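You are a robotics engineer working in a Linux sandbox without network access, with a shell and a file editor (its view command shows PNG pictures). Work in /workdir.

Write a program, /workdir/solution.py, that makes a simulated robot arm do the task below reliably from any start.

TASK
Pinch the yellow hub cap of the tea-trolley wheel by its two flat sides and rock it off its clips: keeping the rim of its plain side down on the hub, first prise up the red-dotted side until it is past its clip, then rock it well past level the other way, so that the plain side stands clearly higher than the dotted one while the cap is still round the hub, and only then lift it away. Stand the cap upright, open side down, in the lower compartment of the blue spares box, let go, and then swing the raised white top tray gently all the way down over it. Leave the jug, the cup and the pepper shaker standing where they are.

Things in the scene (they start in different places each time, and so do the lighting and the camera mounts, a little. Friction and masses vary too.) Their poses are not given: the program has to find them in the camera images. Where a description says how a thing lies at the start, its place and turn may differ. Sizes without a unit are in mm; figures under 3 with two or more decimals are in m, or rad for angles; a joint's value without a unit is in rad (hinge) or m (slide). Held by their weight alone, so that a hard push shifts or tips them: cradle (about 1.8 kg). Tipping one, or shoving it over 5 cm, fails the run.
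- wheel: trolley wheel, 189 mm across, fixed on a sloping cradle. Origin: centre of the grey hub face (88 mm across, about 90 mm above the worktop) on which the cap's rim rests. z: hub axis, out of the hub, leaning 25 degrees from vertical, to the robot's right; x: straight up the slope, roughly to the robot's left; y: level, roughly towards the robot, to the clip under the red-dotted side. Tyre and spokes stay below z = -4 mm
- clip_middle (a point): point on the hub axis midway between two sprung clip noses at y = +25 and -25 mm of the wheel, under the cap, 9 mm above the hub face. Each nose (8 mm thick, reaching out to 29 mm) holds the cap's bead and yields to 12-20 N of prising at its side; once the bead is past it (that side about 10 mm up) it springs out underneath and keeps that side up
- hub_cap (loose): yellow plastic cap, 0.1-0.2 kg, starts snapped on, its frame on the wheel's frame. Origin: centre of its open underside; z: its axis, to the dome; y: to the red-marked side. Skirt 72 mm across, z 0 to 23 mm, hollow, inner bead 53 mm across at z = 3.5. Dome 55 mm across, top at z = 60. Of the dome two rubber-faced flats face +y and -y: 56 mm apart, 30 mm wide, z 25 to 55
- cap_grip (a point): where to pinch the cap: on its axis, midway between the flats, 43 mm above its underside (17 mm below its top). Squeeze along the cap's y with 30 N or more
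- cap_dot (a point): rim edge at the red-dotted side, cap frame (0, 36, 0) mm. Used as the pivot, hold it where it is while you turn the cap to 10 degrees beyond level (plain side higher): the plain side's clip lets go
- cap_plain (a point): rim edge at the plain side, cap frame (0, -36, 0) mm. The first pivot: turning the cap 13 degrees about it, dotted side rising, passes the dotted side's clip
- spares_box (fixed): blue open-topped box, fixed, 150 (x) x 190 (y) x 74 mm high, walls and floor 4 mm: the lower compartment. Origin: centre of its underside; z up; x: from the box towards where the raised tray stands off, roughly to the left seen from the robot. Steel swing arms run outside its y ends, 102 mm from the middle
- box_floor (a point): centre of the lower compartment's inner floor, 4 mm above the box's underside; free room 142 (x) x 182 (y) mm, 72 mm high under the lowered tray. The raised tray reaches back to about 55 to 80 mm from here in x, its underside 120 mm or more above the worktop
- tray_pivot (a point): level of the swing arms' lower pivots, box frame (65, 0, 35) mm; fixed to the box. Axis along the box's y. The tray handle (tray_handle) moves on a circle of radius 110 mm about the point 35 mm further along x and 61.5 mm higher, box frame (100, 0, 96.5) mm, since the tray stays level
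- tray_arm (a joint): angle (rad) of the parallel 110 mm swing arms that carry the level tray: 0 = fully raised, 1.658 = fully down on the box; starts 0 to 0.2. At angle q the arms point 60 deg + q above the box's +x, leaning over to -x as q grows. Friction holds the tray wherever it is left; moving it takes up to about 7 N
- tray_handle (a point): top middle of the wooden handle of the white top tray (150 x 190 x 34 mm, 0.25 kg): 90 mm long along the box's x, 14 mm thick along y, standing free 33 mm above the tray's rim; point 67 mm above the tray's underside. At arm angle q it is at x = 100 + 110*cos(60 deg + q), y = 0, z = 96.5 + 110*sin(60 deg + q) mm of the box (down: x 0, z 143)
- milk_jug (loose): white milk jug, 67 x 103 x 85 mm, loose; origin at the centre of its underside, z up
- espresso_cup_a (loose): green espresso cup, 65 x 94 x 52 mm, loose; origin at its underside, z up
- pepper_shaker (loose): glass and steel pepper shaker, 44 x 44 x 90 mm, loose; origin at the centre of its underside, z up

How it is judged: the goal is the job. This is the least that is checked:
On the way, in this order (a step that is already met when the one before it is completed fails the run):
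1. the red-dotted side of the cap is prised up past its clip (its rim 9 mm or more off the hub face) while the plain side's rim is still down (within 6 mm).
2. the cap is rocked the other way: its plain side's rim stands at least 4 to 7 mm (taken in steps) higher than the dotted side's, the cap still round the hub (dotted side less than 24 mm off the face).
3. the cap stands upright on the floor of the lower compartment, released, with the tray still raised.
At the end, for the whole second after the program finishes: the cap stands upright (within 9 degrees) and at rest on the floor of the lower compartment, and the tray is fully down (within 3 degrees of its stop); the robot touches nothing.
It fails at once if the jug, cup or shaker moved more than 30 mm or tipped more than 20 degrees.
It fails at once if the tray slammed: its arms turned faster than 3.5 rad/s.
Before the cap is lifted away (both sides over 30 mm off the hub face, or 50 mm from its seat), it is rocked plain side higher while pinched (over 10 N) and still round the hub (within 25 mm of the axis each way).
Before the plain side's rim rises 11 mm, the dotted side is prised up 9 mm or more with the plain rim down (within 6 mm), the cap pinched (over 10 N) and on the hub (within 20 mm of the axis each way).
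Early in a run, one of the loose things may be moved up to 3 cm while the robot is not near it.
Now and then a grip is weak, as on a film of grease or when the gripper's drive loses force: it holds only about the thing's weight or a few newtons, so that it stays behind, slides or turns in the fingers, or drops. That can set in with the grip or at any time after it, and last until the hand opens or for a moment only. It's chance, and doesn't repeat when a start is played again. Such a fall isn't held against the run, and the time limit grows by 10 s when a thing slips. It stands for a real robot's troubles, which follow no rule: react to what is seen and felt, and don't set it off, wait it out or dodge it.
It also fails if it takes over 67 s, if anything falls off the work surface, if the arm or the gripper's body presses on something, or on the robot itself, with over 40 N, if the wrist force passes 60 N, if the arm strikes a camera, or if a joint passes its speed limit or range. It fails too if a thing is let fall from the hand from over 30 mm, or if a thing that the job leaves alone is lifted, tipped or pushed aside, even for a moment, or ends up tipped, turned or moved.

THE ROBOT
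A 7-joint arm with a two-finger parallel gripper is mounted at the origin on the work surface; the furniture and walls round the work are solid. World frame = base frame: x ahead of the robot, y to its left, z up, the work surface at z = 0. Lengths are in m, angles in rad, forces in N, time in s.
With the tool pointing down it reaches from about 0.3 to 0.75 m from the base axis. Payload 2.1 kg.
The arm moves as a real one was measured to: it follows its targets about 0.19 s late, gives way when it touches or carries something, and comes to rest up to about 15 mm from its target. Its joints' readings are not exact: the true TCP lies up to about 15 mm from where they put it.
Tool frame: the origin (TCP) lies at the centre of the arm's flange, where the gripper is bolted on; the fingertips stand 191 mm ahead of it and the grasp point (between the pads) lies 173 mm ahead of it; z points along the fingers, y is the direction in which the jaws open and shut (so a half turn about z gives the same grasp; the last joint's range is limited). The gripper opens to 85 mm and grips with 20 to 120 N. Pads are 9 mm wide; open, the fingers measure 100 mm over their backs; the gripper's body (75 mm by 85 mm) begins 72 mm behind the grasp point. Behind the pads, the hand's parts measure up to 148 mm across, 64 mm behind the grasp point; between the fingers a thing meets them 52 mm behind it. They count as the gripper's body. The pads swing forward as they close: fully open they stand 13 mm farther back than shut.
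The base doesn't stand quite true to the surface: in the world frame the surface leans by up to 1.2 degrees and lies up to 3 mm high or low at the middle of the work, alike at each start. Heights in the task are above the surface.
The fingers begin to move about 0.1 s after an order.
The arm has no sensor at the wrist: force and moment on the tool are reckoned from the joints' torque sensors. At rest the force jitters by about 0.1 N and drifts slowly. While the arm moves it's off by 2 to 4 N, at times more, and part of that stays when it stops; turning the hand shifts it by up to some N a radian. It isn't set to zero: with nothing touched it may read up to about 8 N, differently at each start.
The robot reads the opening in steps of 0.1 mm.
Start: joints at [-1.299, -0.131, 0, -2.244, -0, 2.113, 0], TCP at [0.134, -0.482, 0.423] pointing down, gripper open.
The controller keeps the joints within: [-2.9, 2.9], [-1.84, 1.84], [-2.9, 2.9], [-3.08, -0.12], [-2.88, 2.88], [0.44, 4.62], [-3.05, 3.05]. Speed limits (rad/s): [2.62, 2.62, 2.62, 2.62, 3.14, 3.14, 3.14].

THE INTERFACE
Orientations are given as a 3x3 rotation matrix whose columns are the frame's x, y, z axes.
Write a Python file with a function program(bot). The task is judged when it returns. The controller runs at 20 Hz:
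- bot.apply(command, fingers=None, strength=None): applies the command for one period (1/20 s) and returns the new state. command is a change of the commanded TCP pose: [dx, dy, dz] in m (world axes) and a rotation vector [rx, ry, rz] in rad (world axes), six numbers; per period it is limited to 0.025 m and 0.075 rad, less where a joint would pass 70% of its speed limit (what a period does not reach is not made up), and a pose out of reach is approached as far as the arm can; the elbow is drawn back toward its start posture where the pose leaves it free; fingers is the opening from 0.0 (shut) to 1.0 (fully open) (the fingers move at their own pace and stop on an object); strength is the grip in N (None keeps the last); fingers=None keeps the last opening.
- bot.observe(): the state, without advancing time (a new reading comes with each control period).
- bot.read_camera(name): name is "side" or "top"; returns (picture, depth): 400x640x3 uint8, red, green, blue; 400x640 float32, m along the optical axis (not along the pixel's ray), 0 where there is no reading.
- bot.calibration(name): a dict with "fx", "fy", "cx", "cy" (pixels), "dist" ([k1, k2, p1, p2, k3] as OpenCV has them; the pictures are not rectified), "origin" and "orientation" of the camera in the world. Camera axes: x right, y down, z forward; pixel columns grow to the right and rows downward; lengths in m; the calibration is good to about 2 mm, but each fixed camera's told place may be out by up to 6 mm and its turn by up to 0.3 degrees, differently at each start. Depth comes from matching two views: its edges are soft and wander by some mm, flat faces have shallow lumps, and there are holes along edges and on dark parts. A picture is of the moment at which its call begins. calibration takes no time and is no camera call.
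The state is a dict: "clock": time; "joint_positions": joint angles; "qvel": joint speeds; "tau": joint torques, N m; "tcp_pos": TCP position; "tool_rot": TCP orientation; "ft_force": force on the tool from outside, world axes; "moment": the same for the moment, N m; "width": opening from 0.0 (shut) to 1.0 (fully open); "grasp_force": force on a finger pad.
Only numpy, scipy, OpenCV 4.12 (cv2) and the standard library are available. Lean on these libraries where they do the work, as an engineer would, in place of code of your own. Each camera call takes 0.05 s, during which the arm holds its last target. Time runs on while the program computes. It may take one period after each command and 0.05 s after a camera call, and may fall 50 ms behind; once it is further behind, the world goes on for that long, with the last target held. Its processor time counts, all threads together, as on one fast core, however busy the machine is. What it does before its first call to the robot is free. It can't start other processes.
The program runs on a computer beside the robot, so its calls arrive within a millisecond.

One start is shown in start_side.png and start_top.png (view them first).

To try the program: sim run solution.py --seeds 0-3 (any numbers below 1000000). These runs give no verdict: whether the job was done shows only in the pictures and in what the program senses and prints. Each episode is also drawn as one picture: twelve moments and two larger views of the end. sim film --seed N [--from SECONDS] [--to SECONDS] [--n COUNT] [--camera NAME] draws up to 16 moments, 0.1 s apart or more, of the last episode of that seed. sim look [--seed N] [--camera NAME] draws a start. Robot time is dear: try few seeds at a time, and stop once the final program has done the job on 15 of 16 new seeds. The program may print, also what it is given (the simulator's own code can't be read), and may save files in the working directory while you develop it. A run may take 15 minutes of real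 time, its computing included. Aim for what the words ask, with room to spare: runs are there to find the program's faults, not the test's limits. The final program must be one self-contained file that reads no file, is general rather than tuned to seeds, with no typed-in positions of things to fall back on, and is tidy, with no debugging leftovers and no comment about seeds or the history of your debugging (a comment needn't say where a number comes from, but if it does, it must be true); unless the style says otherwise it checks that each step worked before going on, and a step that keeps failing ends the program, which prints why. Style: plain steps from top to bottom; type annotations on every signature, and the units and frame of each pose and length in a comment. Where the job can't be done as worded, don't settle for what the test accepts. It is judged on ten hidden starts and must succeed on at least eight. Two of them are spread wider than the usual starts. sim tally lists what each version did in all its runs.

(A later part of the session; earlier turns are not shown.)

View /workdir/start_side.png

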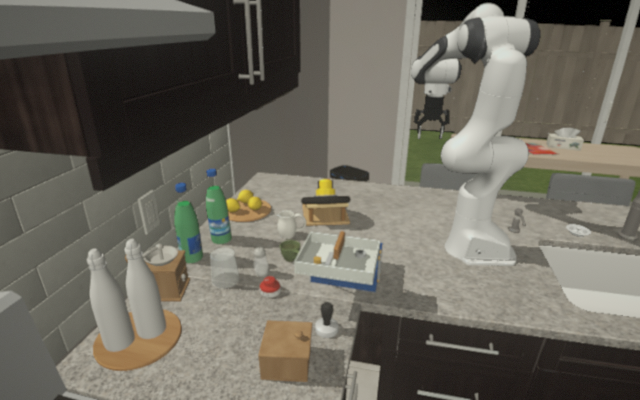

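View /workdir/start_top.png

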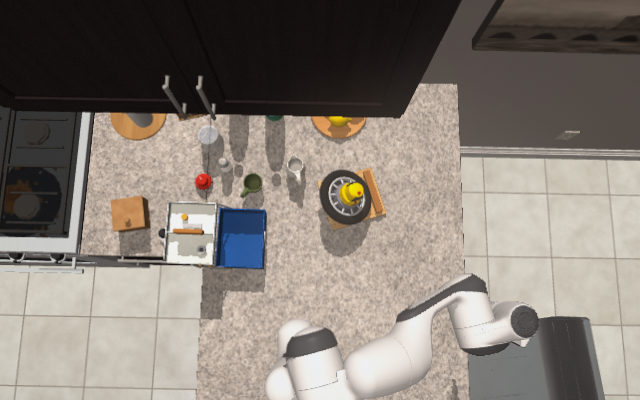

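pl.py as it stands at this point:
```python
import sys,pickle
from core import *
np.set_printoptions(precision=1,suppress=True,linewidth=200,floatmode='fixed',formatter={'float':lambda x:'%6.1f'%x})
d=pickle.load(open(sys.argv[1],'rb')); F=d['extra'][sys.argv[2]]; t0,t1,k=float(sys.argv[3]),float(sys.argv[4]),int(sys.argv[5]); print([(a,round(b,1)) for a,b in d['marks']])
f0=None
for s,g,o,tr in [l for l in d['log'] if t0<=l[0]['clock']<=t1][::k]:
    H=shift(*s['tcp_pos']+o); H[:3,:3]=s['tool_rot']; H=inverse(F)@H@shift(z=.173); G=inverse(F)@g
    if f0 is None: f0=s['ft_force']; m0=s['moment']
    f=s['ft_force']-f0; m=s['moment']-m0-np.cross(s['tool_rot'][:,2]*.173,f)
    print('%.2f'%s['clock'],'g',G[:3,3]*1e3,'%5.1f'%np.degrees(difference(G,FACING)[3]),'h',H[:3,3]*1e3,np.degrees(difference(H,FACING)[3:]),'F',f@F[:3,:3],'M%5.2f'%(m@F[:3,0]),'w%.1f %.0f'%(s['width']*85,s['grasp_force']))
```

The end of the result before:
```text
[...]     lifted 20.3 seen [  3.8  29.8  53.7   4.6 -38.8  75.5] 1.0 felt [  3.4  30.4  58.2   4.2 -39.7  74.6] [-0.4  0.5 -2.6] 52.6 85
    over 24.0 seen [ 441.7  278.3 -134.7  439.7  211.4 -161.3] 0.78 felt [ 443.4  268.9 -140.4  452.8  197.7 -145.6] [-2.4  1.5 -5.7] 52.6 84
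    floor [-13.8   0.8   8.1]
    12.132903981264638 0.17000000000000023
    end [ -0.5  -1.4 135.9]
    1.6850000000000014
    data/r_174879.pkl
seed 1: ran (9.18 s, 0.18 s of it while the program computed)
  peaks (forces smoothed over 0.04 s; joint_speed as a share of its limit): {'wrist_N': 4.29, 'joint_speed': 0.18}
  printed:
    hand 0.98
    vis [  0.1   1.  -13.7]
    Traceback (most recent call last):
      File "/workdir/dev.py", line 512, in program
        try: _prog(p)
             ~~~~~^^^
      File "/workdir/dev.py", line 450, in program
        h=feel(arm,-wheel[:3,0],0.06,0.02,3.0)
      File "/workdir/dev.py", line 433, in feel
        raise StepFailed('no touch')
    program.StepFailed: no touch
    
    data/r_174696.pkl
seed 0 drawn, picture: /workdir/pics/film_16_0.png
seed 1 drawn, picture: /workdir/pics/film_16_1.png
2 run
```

```bash
cd /workdir; python3 pl.py data/r_174696.pkl wheel 4.5 9.2 2; python3 pl.py data/r_174879.pkl wheel 5.5 20.4 2
```

View /workdir/pics/film_16_0.png

```text
[('touch', 4.9)]
4.53 g [  58.0    0.0   60.0]  -0.0 h [  57.4   -1.9   56.3] [   0.5   -0.5   -0.8] F [   0.0    0.0    0.0] M 0.00 w0.0 0
4.63 g [  58.0    0.0   60.0]  -0.0 h [  56.9   -1.3   57.3] [   0.3   -0.3   -0.9] F [   0.3   -0.0    0.5] M 0.03 w0.0 0
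4.73 g [  58.0    0.0   60.0]  -0.0 h [  57.0   -0.8   58.6] [   0.2   -0.1   -1.0] F [   0.5   -0.2    0.1] M 0.02 w0.0 0
4.83 g [  58.0    0.0   60.0]  -0.0 h [  57.5   -0.3   59.9] [   0.1    0.1   -0.8] F [   1.0   -0.7    1.0] M 0.13 w0.0 0
4.93 g [  58.0    0.0   60.0]  -0.0 h [  58.0    0.1   60.7] [  -0.0    0.1   -0.6] F [   0.5   -0.4    1.2] M 0.09 w0.0 0
5.03 g [  56.0    0.0   60.0]  -0.0 h [  58.4    0.4   61.1] [  -0.0    0.2   -0.4] F [   0.3   -0.8    1.6] M 0.15 w0.0 0
5.13 g [  54.0    0.0   60.0]  -0.0 h [  58.1    0.7   61.2] [  -0.1    0.2   -0.3] F [   0.8   -1.4    1.7] M 0.25 w0.0 0
5.23 g [  52.0    0.0   60.0]  -0.0 h [  56.9    1.3   61.5] [  -0.1    0.2   -0.1] F [   2.0   -1.6    1.6] M 0.28 w0.0 0
5.33 g [  50.0    0.0   60.0]  -0.0 h [  55.3    2.0   62.1] [  -0.1    0.3   -0.0] F [   2.2   -1.3    1.6] M 0.25 w0.0 0
5.43 g [  48.0    0.0   60.0]  -0.0 h [  53.6    2.7   62.8] [  -0.2    0.3   -0.0] F [   1.4   -0.9    2.4] M 0.20 w0.0 0
5.53 g [  46.0   -0.0   60.0]  -0.0 h [  52.0    3.4   63.4] [  -0.3    0.4    0.0] F [   1.7   -1.4    2.2] M 0.27 w0.0 0
5.63 g [  44.0    0.0   60.0]  -0.0 h [  50.5    4.1   64.0] [  -0.3    0.4    0.0] F [   1.6   -0.4    2.2] M 0.15 w0.0 0
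5.73 g [  42.0    0.0   60.0]  -0.0 h [  49.1    4.7   64.5] [  -0.4    0.4    0.0] F [   2.0   -0.4    2.4] M 0.13 w0.0 0
5.83 g [  40.0    0.0   60.0]  -0.0 h [  47.7    5.4   64.6] [  -0.4    0.4    0.0] F [   1.3   -0.5    2.4] M 0.15 w0.0 0
5.93 g [  38.0    0.0   60.0]  -0.0 h [  46.2    6.3   64.2] [  -0.4    0.4   -0.0] F [   2.0   -0.2    2.1] M 0.08 w0.0 0
6.03 g [  36.0   -0.0   60.0]  -0.0 h [  44.5    7.2   63.5] [  -0.3    0.3   -0.0] F [   1.6    0.2    2.5] M 0.04 w0.0 0
6.13 g [  34.0    0.0   60.0]  -0.0 h [  42.8    8.2   62.7] [  -0.2    0.2   -0.1] F [   1.6   -0.2    1.6] M 0.10 w0.0 0
6.23 g [  32.0    0.0   60.0]  -0.0 h [  41.1    9.1   62.0] [  -0.2    0.1   -0.1] F [   1.9    0.3    1.4] M 0.01 w0.0 0
6.33 g [  30.0    0.0   60.0]  -0.0 h [  39.3    9.3   61.7] [  -0.2    0.1   -0.1] F [   2.3    0.9    0.9] M-0.09 w0.0 0
6.43 g [  28.0    0.0   60.0]  -0.0 h [  37.5    9.1   61.7] [  -0.2    0.0   -0.1] F [   2.3    0.7    0.8] M-0.07 w0.0 0
6.53 g [  26.0    0.0   60.0]  -0.0 h [  35.6    8.7   61.7] [  -0.3    0.0   -0.1] F [   1.5   -0.3    1.1] M 0.10 w0.0 0
6.63 g [  24.0    0.0   60.0]  -0.0 h [  33.7    8.3   61.7] [  -0.3   -0.0   -0.1] F [   1.6   -1.3    1.2] M 0.23 w0.0 0
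6.73 g [  22.0    0.0   60.0]  -0.0 h [  31.8    8.0   61.7] [  -0.4   -0.1   -0.1] F [   1.7   -0.8    1.3] M 0.17 w0.0 0
6.83 g [  20.0    0.0   60.0]  -0.0 h [  29.9    7.6   61.6] [  -0.4   -0.1   -0.1] F [   2.1   -1.2    1.2] M 0.22 w0.0 0
6.93 g [  18.0    0.0   60.0]  -0.0 h [  28.0    7.1   61.5] [  -0.4   -0.1   -0.1] F [   1.8   -2.0    1.1] M 0.34 w0.0 0
7.03 g [  16.0    0.0   60.0]  -0.0 h [  26.2    6.6   61.5] [  -0.5   -0.1   -0.1] F [   1.2   -2.3    1.5] M 0.41 w0.0 0
7.13 g [  14.0    0.0   60.0]  -0.0 h [  24.4    6.1   61.4] [  -0.5   -0.2   -0.1] F [   1.2   -1.3    2.1] M 0.27 w0.0 0
7.23 g [  12.0    0.0   60.0]  -0.0 h [  22.6    5.6   61.3] [  -0.5   -0.2   -0.1] F [   0.8   -1.2    1.8] M 0.25 w0.0 0
7.33 g [  10.0    0.0   60.0]  -0.0 h [  20.9    5.0   61.3] [  -0.6   -0.2   -0.1] F [   1.2   -0.5    1.9] M 0.15 w0.0 0
7.43 g [   8.0    0.0   60.0]  -0.0 h [  19.1    4.5   61.2] [  -0.6   -0.2   -0.1] F [   1.0   -0.2    2.0] M 0.11 w0.0 0
7.53 g [   6.0    0.0   60.0]  -0.0 h [  17.4    3.8   61.1] [  -0.6   -0.3   -0.1] F [   1.4    0.3    1.7] M 0.04 w0.0 0
7.63 g [   4.0   -0.0   60.0]  -0.0 h [  16.2    3.4   61.0] [  -0.6   -0.3   -0.1] F [   3.7    0.4    3.4] M 0.21 w-0.0 1
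7.73 g [   2.0    0.0   60.0]  -0.0 h [  16.2    3.2   61.2] [  -0.5   -0.5   -0.1] F [   3.2    0.5    2.7] M 0.32 w-0.0 1
7.83 g [   0.0    0.0   60.0]  -0.0 h [  16.1    3.2   61.2] [  -0.4   -0.6   -0.1] F [   3.9    0.6    3.1] M 0.30 w-0.0 1
[('touch', 4.4), ('back', 6.7), ('down', 8.3), ('grip', 10.8), ('rock1', 11.8), ('rock2', 15.1), ('lift', 19.1), ('carry', 20.3), ('floor', 26.6), ('release', 28.0), ('handle', 32.9), ('swing', 33.7), ('off', 38.7)]
5.54 g [  35.0    0.0   60.0]   0.0 h [  41.2    3.7   64.3] [  -0.4    0.4   -0.0] F [   0.0    0.0    0.0] M 0.00 w0.0 0
5.64 g [  33.0    0.0   60.0]   0.0 h [  39.4    4.4   63.6] [  -0.4    0.3   -0.0] F [   0.3    0.6   -0.0] M-0.01 w0.0 0
5.74 g [  31.0    0.0   60.0]   0.0 h [  37.5    5.2   62.9] [  -0.3    0.3   -0.1] F [   0.4   -0.4    0.5] M-0.02 w0.0 0
5.84 g [  29.0    0.0   60.0]   0.0 h [  35.7    5.9   62.2] [  -0.2    0.3   -0.1] F [   0.9   -0.1   -0.2] M 0.02 w0.0 0
5.94 g [  27.0    0.0   60.0]   0.0 h [  33.9    6.7   61.5] [  -0.2    0.2   -0.1] F [   0.3   -0.6   -0.2] M-0.01 w0.0 0
6.04 g [  25.0    0.0   60.0]   0.0 h [  32.2    7.1   61.1] [  -0.1    0.2   -0.1] F [   0.9    0.0   -0.2] M 0.01 w0.0 0
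6.14 g [  23.0    0.0   60.0]   0.0 h [  30.4    7.1   60.9] [  -0.1    0.2   -0.1] F [   1.1    0.1   -0.9] M 0.04 w0.0 0
6.24 g [  21.0    0.0   60.0]   0.0 h [  28.7    6.9   60.8] [  -0.2    0.2   -0.0] F [   0.7   -0.2   -1.1] M 0.01 w0.0 0
6.34 g [  19.0    0.0   60.0]   0.0 h [  26.8    6.5   60.7] [  -0.2    0.2   -0.0] F [   1.6   -0.3   -1.2] M 0.05 w0.0 0
6.44 g [  17.0    0.0   60.0]   0.0 h [  25.0    6.2   60.5] [  -0.2    0.2   -0.0] F [   1.5   -0.2   -0.6] M 0.02 w0.0 0
6.54 g [  15.0    0.0   60.0]   0.0 h [  23.1    5.8   60.3] [  -0.2    0.2   -0.0] F [   1.3    0.0   -0.2] M-0.00 w0.0 0
6.64 g [  13.0    0.0   60.0]   0.0 h [  21.3    5.4   60.1] [  -0.2    0.1   -0.0] F [   3.1    0.7    0.9] M 0.02 w-0.0 1
6.74 g [  11.0    0.0   60.0]   0.0 h [  21.3    5.4   60.3] [  -0.1   -0.0    0.0] F [   3.4    0.9   -0.4] M 0.05 w0.0 1
6.84 g [  24.9    4.9   60.3]   0.0 h [  31.8   11.2   60.2] [  -0.0   -0.2    0.1] F [   4.2    1.3    0.0] M 0.04 w0.0 1
6.94 g [  31.9    2.9   61.0]   0.0 h [  31.9   10.9   60.2] [   0.1   -0.3    0.1] F [   3.6    2.1   -0.0] M 0.10 w0.0 1
7.04 g [  38.8    0.9   61.7]   0.0 h [  32.1   10.5   60.4] [   0.1   -0.3    0.1] F [   1.9    1.9   -0.6] M 0.05 w-0.0 0
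7.14 g [  42.0    0.0   62.0]   0.0 h [  33.2    8.7   61.1] [   0.0   -0.3    0.3] F [   1.6    2.0   -0.4] M-0.01 w0.0 0
7.24 g [  41.7    0.0   67.2]   0.0 h [  35.6    5.8   62.1] [  -0.1   -0.2    0.7] F [   1.5    0.4   -1.7] M 0.06 w0.0 0
7.34 g [  41.0    0.0   78.5]   0.0 h [  38.0    3.0   63.6] [  -0.3   -0.2    1.0] F [   0.0    0.2   -1.2] M 0.03 w0.0 0
7.44 g [  40.3    0.0   89.8]   0.0 h [  39.8    0.6   67.7] [  -0.3   -0.3    1.2] F [  -0.6   -0.2   -1.6] M 0.00 w0.0 0
7.54 g [  40.0    0.0   95.0]   0.0 h [  41.2   -2.3   75.1] [  -0.4   -0.5    1.2] F [   1.7   -0.5   -1.6] M 0.07 w0.0 0
7.64 g [  38.9    0.0   95.0]   0.0 h [  41.1   -4.8   83.8] [  -0.6   -0.6    1.2] F [   1.8   -0.6   -1.2] M 0.10 w0.0 0
7.74 g [  31.4    0.0   95.0]   0.0 h [  40.0   -6.2   89.7] [  -0.8   -0.7    1.2] F [   2.0   -0.4   -1.5] M 0.12 w13.3 0
7.84 g [  20.0    0.0   95.0]   0.0 h [  37.7   -5.8   92.6] [  -0.8   -0.8    0.9] F [   2.3   -0.8   -0.9] M 0.09 w28.3 0
7.94 g [   8.6   -0.0   95.0]   0.0 h [  33.1   -4.2   94.8] [  -0.9   -0.8    0.5] F [   1.7   -0.6   -0.9] M 0.05 w43.3 0
8.04 g [   1.1    0.0   95.0]   0.0 h [  25.3   -2.7   96.7] [  -1.1   -0.8   -0.3] F [   2.8   -0.6   -0.0] M 0.01 w58.1 0
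8.14 g [   0.0    0.0   95.0]   0.0 h [  15.8   -1.8   97.6] [  -1.2   -0.8   -0.9] F [   1.9    0.3    0.5] M-0.01 w73.1 0
8.24 g [   0.0    0.0   95.0]   0.0 h [   7.7   -1.0   97.2] [  -1.1   -0.8   -1.2] F [   0.1    0.6    1.5] M-0.06 w84.8 0
8.34 g [   0.0    0.0   94.5]   0.0 h [   3.0   -0.8   96.0] [  -0.8   -0.7   -1.2] F [   0.4    0.7    2.5] M-0.12 w85.0 0
8.44 g [   0.0   -0.0   90.7]   0.0 h [   0.8   -0.9   94.8] [  -0.5   -0.6   -1.0] F [   0.8    0.8    1.8] M-0.08 w85.0 0
8.54 g [   0.0    0.0   84.2]   0.0 h [  -0.7   -0.7   93.6] [  -0.3   -0.5   -0.8] F [   1.3    0.1    1.4] M-0.03 w85.0 0
8.64 g [   0.0   -0.0   75.8]   0.0 h [  -1.1    0.1   91.2] [  -0.0   -0.5   -0.6] F [   0.6    0.6    1.8] M-0.08 w85.0 0
8.74 g [   0.0   -0.0   66.7]   0.0 h [  -0.5    0.5   86.8] [   0.4   -0.7   -0.4] F [   0.7    0.3    1.2] M-0.06 w85.0 0
8.84 g [   0.0   -0.0   57.9]   0.0 h [   0.3    0.1   80.4] [   0.7   -0.9   -0.2] F [   1.0    0.5    1.1] M-0.08 w85.0 0
8.94 g [   0.0    0.0   50.3]   0.0 h [   0.1   -0.9   72.1] [   0.9   -0.9   -0.1] F [   0.2    1.0    1.5] M-0.08 w85.0 0
9.04 g [  -0.0   -0.0   45.0]   0.0 h [  -0.4   -1.3   62.8] [   1.1   -0.9   -0.1] F [  -0.9    0.8    1.0] M-0.10 w85.0 0
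9.14 g [   0.0    0.0   43.0]   0.0 h [  -1.2   -1.4   54.0] [   1.2   -0.7   -0.0] F [  -0.0    0.4    0.5] M-0.06 w85.0 0
9.24 g [   0.0    0.0   43.0]   0.0 h [  -1.7   -1.3   47.0] [   1.1   -0.5    0.0] F [   0.5    0.7    1.2] M-0.12 w85.0 0
9.34 g [   0.0    0.0   43.0]   0.0 h [  -1.9   -1.0   42.8] [   1.0   -0.3    0.1] F [   1.5   -0.4    1.0] M-0.11 w85.0 0
9.44 g [   0.0    0.0   43.0]   0.0 h [  -2.4   -1.1   40.7] [   0.9   -0.1    0.1] F [   0.8    0.6    0.7] M-0.08 w85.0 0
9.54 g [   0.0    0.0   43.0]   0.0 h [  -3.2   -1.4   39.6] [   0.7    0.1    0.1] F [   0.3   -0.3    0.3] M-0.06 w85.0 0
9.64 g [   0.0    0.0   43.0]   0.0 h [  -3.8   -1.6   39.1] [   0.6    0.2    0.1] F [   0.1   -0.1    0.8] M-0.06 w85.0 0
9.74 g [   0.0    0.0   43.0]   0.0 h [  -4.1   -1.7   38.9] [   0.5    0.3    0.2] F [  -0.2   -0.0    0.9] M-0.10 w85.0 0
9.84 g [   0.0    0.0   43.0]   0.0 h [  -4.0   -1.7   39.2] [   0.5    0.3    0.2] F [  -0.1   -0.4    1.1] M-0.09 w85.0 0
9.94 g [   0.0    0.0   43.0]   0.0 h [  -3.5   -1.3   39.9] [   0.4    0.4    0.2] F [  -0.2   -0.4    1.6] M-0.10 w85.0 0
10.04 g [   0.0    0.0   43.0]   0.0 h [  -2.8   -0.9   40.9] [   0.4    0.4    0.2] F [  -0.7    0.3    1.2] M-0.09 w85.0 0
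10.14 g [   0.0    0.0   43.0]   0.0 h [  -2.1   -0.4   41.9] [   0.4    0.5    0.3] F [   0.5   -0.2    0.9] M-0.08 w85.0 0
10.24 g [   0.0    0.0   43.0]   0.0 h [  -1.5    0.1   42.7] [   0.3    0.5    0.3] F [   0.1   -0.5    0.8] M-0.06 w85.0 0
10.34 g [   0.0    0.0   43.0]   0.0 h [  -1.0    0.6   43.2] [   0.3    0.6    0.3] F [  -0.2   -0.6    0.9] M-0.06 w85.0 0
10.44 g [   0.0    0.0   43.0]   0.0 h [  -0.7    1.0   43.4] [   0.3    0.6    0.3] F [   0.1   -0.5    0.8] M-0.08 w85.0 0
10.54 g [   0.0    0.0   43.0]   0.0 h [  -0.6    1.3   43.3] [   0.3    0.6    0.3] F [   0.1   -0.4    0.6] M-0.04 w85.0 0
10.64 g [   0.0    0.0   43.0]   0.0 h [  -0.4    1.3   43.1] [   0.3    0.5    0.2] F [   0.0   -0.7    0.9] M-0.06 w85.0 0
10.74 g [   0.0    0.0   43.0]   0.0 h [  -0.0    1.2   43.0] [   0.3    0.4    0.2] F [   0.3   -0.5    1.0] M-0.05 w85.0 0
10.84 g [   0.0    0.0   43.0]   0.0 h [   0.3    1.0   43.0] [   0.2    0.3    0.1] F [   0.6   -0.3    1.4] M-0.08 w85.0 0
10.94 g [   0.0    0.0   43.0]   0.0 h [   0.4    0.8   43.0] [   0.1    0.2    0.0] F [   0.5   -0.0    1.0] M-0.06 w85.0 0
11.04 g [   0.0    0.0   43.0]   0.0 h [   0.3    0.7   43.2] [   0.1    0.2   -0.0] F [   0.4   -0.2    0.6] M-0.07 w71.6 0
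11.14 g [   0.0    0.0   43.0]   0.0 h [   0.3    0.7   43.3] [   0.0    0.2   -0.1] F [   0.6    4.1    3.7] M 0.50 w56.8 1
11.24 g [   0.0    0.0   43.0]   0.0 h [   0.2    1.7   44.3] [  -0.0    0.1   -0.1] F [  -0.4    0.5   -0.3] M-0.03 w52.6 84
11.34 g [   0.0    0.0   43.0]   0.0 h [   0.1    1.7   44.3] [  -0.0    0.1   -0.1] F [  -0.5    0.7    0.0] M 0.04 w52.6 83
11.44 g [   0.0    0.0   43.0]   0.0 h [   0.3    1.9   44.1] [  -0.0    0.1   -0.1] F [  -0.8    0.7   -0.7] M-0.05 w54.4 31
11.54 g [   0.0    0.0   43.0]   0.0 h [   0.3    1.9   44.0] [  -0.0    0.1   -0.1] F [  -0.7    0.4   -0.4] M-0.04 w54.7 28
11.64 g [   0.0    0.0   43.0]   0.0 h [   0.3    1.9   44.0] [  -0.0    0.1   -0.1] F [  -0.8    0.5   -0.4] M-0.06 w54.7 28
11.74 g [   0.0    0.0   43.0]   0.0 h [   0.3    1.9   44.0] [  -0.0    0.1   -0.0] F [  -0.8    0.3   -0.6] M-0.03 w54.7 28
11.89 g [  -0.0   -0.0   42.8]  -0.0 h [   0.3    2.0   44.0] [  -0.0    0.1   -0.0] F [  -0.7   -0.0   -0.8] M-0.01 w54.7 28
11.99 g [   0.0    0.0   41.4]  -0.0 h [   0.3    2.0   44.0] [  -0.0    0.1   -0.0] F [  -0.7    0.0   -0.5] M-0.02 w54.7 28
12.09 g [   0.0    0.0   39.6]  -0.0 h [   0.3    2.0   44.0] [  -0.0    0.1   -0.0] F [  -0.7   -0.0    0.3] M 0.01 w54.7 27
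12.19 g [   0.0    0.0   38.2]  -0.0 h [   0.3    2.0   43.9] [  -0.0    0.0    0.0] F [  -0.6    0.4    1.3] M 0.04 w54.7 27
12.29 g [   0.0   -0.0   38.0]   0.0 h [   0.3    2.0   43.9] [  -0.1    0.0    0.0] F [  -0.3    0.9    2.1] M 0.05 w54.7 28
12.39 g [   0.0   -0.1   38.1]   0.1 h [   0.3    2.0   43.9] [  -0.1    0.0    0.0] F [  -0.2    0.8    2.0] M 0.05 w54.7 27
12.49 g [   0.0   -0.3   38.2]   0.4 h [   0.3    2.0   43.9] [  -0.1    0.0    0.0] F [  -0.3    0.9    2.0] M 0.04 w54.7 27
12.59 g [   0.0   -0.6   38.5]   0.7 h [   0.4    2.0   43.9] [  -0.1    0.0    0.0] F [  -0.5    1.0    2.0] M 0.02 w54.7 27
12.69 g [   0.0   -0.9   38.7]   1.2 h [   0.4    2.0   43.9] [  -0.1    0.0    0.0] F [  -0.7    1.0    2.0] M 0.07 w54.7 27
12.79 g [   0.0   -1.3   39.1]   1.7 h [   0.4    2.0   43.8] [  -0.1    0.0    0.0] F [  -0.7    1.1    2.0] M 0.07 w54.7 28
12.89 g [   0.0   -1.8   39.4]   2.3 h [   0.4    2.0   43.8] [  -0.1    0.0    0.0] F [  -1.1    0.9    2.1] M 0.04 w54.7 28
12.99 g [   0.0   -2.3   39.8]   3.0 h [   1.1    2.1   43.8] [   0.0   -0.1    0.1] F [  -1.5    0.1    1.1] M-0.12 w54.7 27
13.09 g [   0.0   -2.9   40.3]   3.8 h [   3.1    2.2   44.0] [   0.5   -0.4    0.3] F [  -1.0   -0.3    0.3] M-0.20 w54.7 27
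13.19 g [   0.0   -3.5   40.7]   4.5 h [   3.7    2.0   44.2] [   1.2   -0.6    0.6] F [  -0.9   -0.0    0.4] M-0.39 w54.7 27
13.29 g [   0.0   -4.2   41.2]   5.3 h [   3.5    2.0   45.1] [   2.2   -0.7    0.8] F [  -2.8    1.0    0.8] M-0.52 w52.6 85
13.39 g [   0.0   -4.8   41.6]   6.2 h [   3.4    1.3   45.6] [   3.3   -0.7    0.9] F [  -2.3    1.9    1.8] M-0.50 w52.6 85
13.49 g [   0.0   -5.5   42.1]   7.0 h [   3.4    0.5   46.3] [   4.4   -0.6    0.9] F [  -2.2    3.1    0.7] M-0.51 w52.6 85
13.59 g [   0.0   -6.2   42.5]   7.8 h [   3.4   -0.5   46.9] [   5.6   -0.5    0.9] F [  -2.3    1.7    1.0] M-0.46 w52.6 85
13.69 g [   0.0   -6.9   42.9]   8.7 h [   3.5   -1.5   47.5] [   6.8   -0.4    0.8] F [  -2.7    1.0    1.2] M-0.39 w52.6 85
13.79 g [   0.0   -7.6   43.3]   9.5 h [   3.7   -2.4   48.1] [   7.9   -0.2    0.6] F [  -2.4    0.5    0.8] M-0.38 w52.6 85
13.89 g [   0.0   -8.2   43.7]  10.2 h [   3.8   -3.2   48.8] [   9.0   -0.2    0.4] F [  -1.0    0.7    0.6] M-0.21 w52.6 85
13.99 g [   0.0   -8.8   44.1]  11.0 h [   3.9   -4.1   49.2] [   9.9   -0.1    0.2] F [  -1.2    1.5    1.6] M-0.38 w52.6 85
14.09 g [   0.0   -9.4   44.4]  11.7 h [   3.9   -5.4   49.4] [  10.7   -0.1    0.0] F [  -1.4    1.7    1.3] M-0.44 w52.6 85
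14.19 g [   0.0  -10.0   44.7]  12.3 h [   3.8   -6.5   49.8] [  11.4   -0.1   -0.1] F [  -1.3    1.2    1.7] M-0.49 w52.6 85
14.29 g [   0.0  -10.4   44.9]  12.8 h [   3.8   -7.2   50.1] [  12.0   -0.1   -0.2] F [  -1.3    1.8    1.5] M-0.50 w52.6 85
14.39 g [   0.0  -10.8   45.1]  13.3 h [   3.7   -7.7   50.4] [  12.7   -0.2   -0.2] F [  -1.6    1.6    1.8] M-0.53 w52.6 85
14.49 g [   0.0  -11.1   45.3]  13.6 h [   3.7   -8.1   50.6] [  13.2   -0.2   -0.2] F [  -1.7    1.2    2.0] M-0.52 w52.6 85
14.59 g [   0.0  -11.3   45.4]  13.9 h [   3.6   -8.7   50.8] [  13.6   -0.1   -0.1] F [  -2.2    1.4    1.7] M-0.49 w52.6 85
14.69 g [   0.0  -11.5   45.4]  14.0 h [   3.6   -9.1   51.0] [  14.0   -0.1   -0.1] F [  -1.9    1.4    1.3] M-0.44 w52.6 85
14.79 g [   0.0  -11.5   45.4]  14.0 h [   3.6   -9.3   51.1] [  14.2   -0.1   -0.1] F [  -1.8    1.4    1.5] M-0.42 w52.6 85
14.89 g [   0.0  -11.5   45.4]  14.0 h [   3.6   -9.5   51.1] [  14.4   -0.1   -0.1] F [  -1.7    1.4    1.8] M-0.42 w52.6 85
14.99 g [   0.0  -11.5   45.4]  14.0 h [   3.5   -9.5   51.1] [  14.4   -0.1   -0.1] F [  -1.6    1.4    1.5] M-0.40 w52.6 85
15.09 g [   0.0  -11.5   45.4]  14.0 h [   3.5   -9.5   51.1] [  14.4   -0.1   -0.1] F [  -1.6    1.5    1.7] M-0.43 w52.6 85
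15.24 g [   0.0  -11.5   45.4]  14.0 h [   3.5   -9.5   51.1] [  14.4   -0.1   -0.1] F [  -1.6    1.4    1.6] M-0.40 w52.6 85
15.34 g [   0.0  -11.4   45.5]  13.9 h [   3.5   -9.5   51.1] [  14.4   -0.1   -0.1] F [  -1.6    1.5    1.6] M-0.44 w52.6 85
15.44 g [   0.0  -11.3   45.7]  13.6 h [   3.5   -9.5   51.1] [  14.4   -0.1   -0.1] F [  -1.6    1.5    1.5] M-0.45 w52.6 85
15.54 g [   0.0  -11.0   46.0]  13.3 h [   3.5   -9.5   51.1] [  14.4   -0.1   -0.1] F [  -1.5    1.4    1.4] M-0.43 w52.6 85
15.64 g [   0.0  -10.8   46.4]  12.8 h [   3.5   -9.5   51.1] [  14.4   -0.1   -0.1] F [  -1.4    1.0    1.1] M-0.46 w52.6 85
15.74 g [   0.0  -10.5   46.8]  12.3 h [   3.4   -9.5   51.2] [  14.4   -0.1   -0.1] F [  -0.8    1.4    1.2] M-0.42 w52.6 85
15.84 g [   0.0  -10.1   47.3]  11.6 h [   3.0  -10.1   51.2] [  14.2   -0.0   -0.1] F [  -0.3    2.7    1.8] M-0.24 w52.6 85
15.94 g [   0.0   -9.6   47.8]  10.9 h [   2.5  -10.4   51.1] [  14.0    0.2   -0.1] F [   1.7    3.3    1.8] M-0.15 w52.6 85
16.04 g [   0.0   -9.1   48.4]  10.1 h [   2.5  -10.1   51.1] [  13.5    0.5   -0.1] F [   2.1    3.0    1.7] M-0.09 w52.6 85
16.14 g [   0.0   -8.6   49.0]   9.3 h [   2.8   -9.7   50.8] [  12.8    0.7   -0.3] F [   2.1    3.7    1.1] M-0.03 w52.6 85
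16.24 g [   0.0   -8.0   49.7]   8.4 h [   2.9   -9.0   50.5] [  11.8    0.8   -0.6] F [   2.4    3.2    1.2] M-0.07 w52.6 85
16.34 g [   0.0   -7.4   50.4]   7.4 h [   2.7   -8.2   50.0] [  10.6    0.7   -0.7] F [   2.1    3.4    2.7] M 0.01 w52.6 85
16.44 g [   0.0   -6.7   51.1]   6.4 h [   2.6   -7.4   50.7] [   9.4    0.5   -0.8] F [   2.3    2.8    0.9] M 0.12 w52.6 85
16.54 g [   0.0   -6.0   51.9]   5.4 h [   2.5   -6.5   51.5] [   8.1    0.3   -0.7] F [   3.0    1.7    0.6] M 0.19 w52.6 85
16.64 g [   0.0   -5.3   52.6]   4.3 h [   2.5   -5.6   52.3] [   6.7    0.1   -0.6] F [   3.1    2.9    0.4] M 0.25 w52.6 85
16.74 g [   0.0   -4.5   53.3]   3.2 h [   2.4   -4.7   53.1] [   5.4   -0.0   -0.4] F [   2.8    2.9    0.3] M 0.31 w52.6 85
16.84 g [   0.0   -3.7   54.1]   2.1 h [   2.4   -3.8   53.8] [   4.1   -0.1   -0.3] F [   2.5    1.9    0.5] M 0.32 w52.6 85
16.94 g [   0.0   -2.9   54.8]   1.0 h [   2.3   -3.0   54.6] [   2.8   -0.2   -0.2] F [   1.3    1.1    0.8] M 0.30 w52.6 85
17.04 g [   0.0   -2.1   55.5]  -0.1 h [   2.2   -2.4   55.3] [   1.5   -0.2   -0.1] F [   1.9    1.2    1.9] M 0.25 w52.6 85
17.14 g [   0.0   -1.2   56.2]  -1.2 h [   2.2   -1.8   55.9] [   0.3   -0.2    0.0] F [   2.4    1.5    2.0] M 0.31 w52.6 85
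17.24 g [   0.0   -0.4   56.8]  -2.3 h [   2.2   -0.9   56.5] [  -0.9   -0.2    0.1] F [   1.4    1.7    1.8] M 0.37 w52.6 85
17.34 g [   0.0    0.5   57.5]  -3.4 h [   2.1   -0.1   57.1] [  -2.0   -0.2    0.1] F [   0.7    1.1    1.5] M 0.42 w52.6 85
17.44 g [   0.0    1.3   58.1]  -4.4 h [   1.9    0.8   57.6] [  -3.1   -0.1    0.1] F [  -0.4    1.1    2.1] M 0.41 w52.6 85
17.54 g [   0.0    2.1   58.6]  -5.4 h [   1.6    1.7   58.1] [  -4.1   -0.1    0.0] F [  -1.3    1.3    1.5] M 0.49 w52.6 85
17.64 g [   0.0    2.9   59.2]  -6.4 h [   1.5    2.6   58.6] [  -5.1   -0.1    0.0] F [  -1.7    1.8    0.4] M 0.57 w52.6 85
17.74 g [   0.0    3.6   59.6]  -7.3 h [   1.5    3.4   59.0] [  -6.1   -0.1    0.0] F [  -0.5    3.1    0.9] M 0.54 w52.6 85
17.84 g [   0.0    4.3   60.1]  -8.1 h [   1.5    4.2   59.4] [  -7.0   -0.1    0.0] F [   0.7    3.0    0.8] M 0.57 w52.6 85
17.94 g [   0.0    5.0   60.5]  -8.9 h [   1.5    5.0   59.8] [  -7.9   -0.1    0.0] F [   0.7    1.9    0.9] M 0.59 w52.6 85
18.04 g [   0.0    5.6   60.8]  -9.6 h [   1.4    5.8   60.1] [  -8.7   -0.1    0.0] F [   1.5    0.7    1.7] M 0.60 w52.6 85
18.14 g [   0.0    6.1   61.2] -10.3 h [   1.4    6.5   60.4] [  -9.5   -0.1    0.0] F [   1.6    0.9    1.5] M 0.62 w52.6 85
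18.24 g [   0.0    6.6   61.4] -10.8 h [   1.4    7.1   60.7] [ -10.2   -0.1    0.0] F [   0.4    1.7    1.3] M 0.61 w52.6 85
18.34 g [   0.0    7.0   61.6] -11.3 h [   1.4    7.7   60.9] [ -10.8   -0.0    0.0] F [  -0.4    0.5    1.4] M 0.62 w52.6 85
18.44 g [   0.0    7.3   61.8] -11.6 h [   1.5    8.2   61.1] [ -11.3   -0.0    0.0] F [  -0.2    0.4    2.0] M 0.60 w52.6 85
18.54 g [   0.0    7.5   61.9] -11.9 h [   1.5    8.6   61.2] [ -11.7    0.0    0.0] F [   0.4    0.1    2.3] M 0.57 w52.6 85
18.64 g [   0.0    7.6   62.0] -12.0 h [   1.5    8.9   61.3] [ -12.0    0.0    0.0] F [   0.1    0.4    2.0] M 0.57 w52.6 85
18.74 g [   0.0    7.6   62.0] -12.0 h [   1.6    9.1   61.4] [ -12.2    0.1    0.0] F [  -0.2    0.6    1.6] M 0.58 w52.6 85
18.84 g [   0.0    7.6   62.0] -12.0 h [   1.6    9.3   61.4] [ -12.3    0.1    0.0] F [  -0.2    0.4    1.2] M 0.56 w52.6 85
18.94 g [   0.0    7.6   62.0] -12.0 h [   1.6    9.3   61.4] [ -12.3    0.1    0.0] F [  -0.2   -0.0    1.5] M 0.58 w52.6 85
19.04 g [   0.0    7.6   62.0] -12.0 h [   1.6    9.3   61.4] [ -12.3    0.1    0.0] F [  -0.3    0.0    1.4] M 0.56 w52.6 85
19.19 g [   0.0    7.6   62.5] -12.0 h [   1.6    9.3   61.4] [ -12.3    0.1    0.0] F [  -0.2    0.0    1.4] M 0.57 w52.6 85
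19.29 g [   0.0    7.6   66.1] -12.0 h [   1.6    9.3   61.4] [ -12.3    0.1    0.0] F [  -0.3    0.1    1.3] M 0.57 w52.6 85
19.39 g [   0.0    7.6   72.4] -12.0 h [   1.6    9.2   61.6] [ -12.3    0.1    0.0] F [  -0.6    0.4   -0.3] M 0.61 w52.6 85
19.49 g [   0.0    7.6   80.4] -12.0 h [   1.6    9.1   62.5] [ -12.4    0.2    0.0] F [  -0.2   -0.5   -0.9] M 0.51 w52.6 84
19.59 g [   0.0    7.6   89.2] -12.0 h [   1.1    8.6   65.8] [ -12.6    0.3    0.0] F [   1.4   -0.6   -1.8] M 0.46 w52.6 84
19.69 g [   0.0    7.6   97.7] -12.0 h [   0.5    7.9   72.2] [ -13.0    0.5    0.1] F [   0.8   -0.1   -0.1] M 0.41 w52.6 84
19.79 g [   0.0    7.6  105.0] -12.0 h [   0.9    7.3   80.8] [ -13.4    0.4    0.1] F [   0.1    0.4   -0.6] M 0.43 w52.6 84
19.89 g [   0.0    7.6  110.1] -12.0 h [   1.5    6.7   90.3] [ -13.7    0.3    0.2] F [   0.2    0.5   -0.9] M 0.49 w52.6 84
19.99 g [   0.0    7.6  112.0] -12.0 h [   2.5    6.2   98.6] [ -14.0    0.0    0.3] F [   1.0    0.1    0.3] M 0.47 w52.6 84
20.09 g [   0.0    7.6  112.0] -12.0 h [   3.3    6.1  104.3] [ -13.9   -0.2    0.5] F [   1.9    0.5   -0.9] M 0.52 w52.6 84
20.19 g [   0.0    7.6  112.0] -12.0 h [   3.6    6.4  107.2] [ -13.6   -0.2    0.7] F [   1.2    0.3   -0.8] M 0.49 w52.6 85
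20.29 g [   0.0    7.6  112.0] -12.0 h [   3.8    7.3  108.8] [ -13.2   -0.3    0.7] F [   0.2    0.2   -1.3] M 0.51 w52.6 85
```

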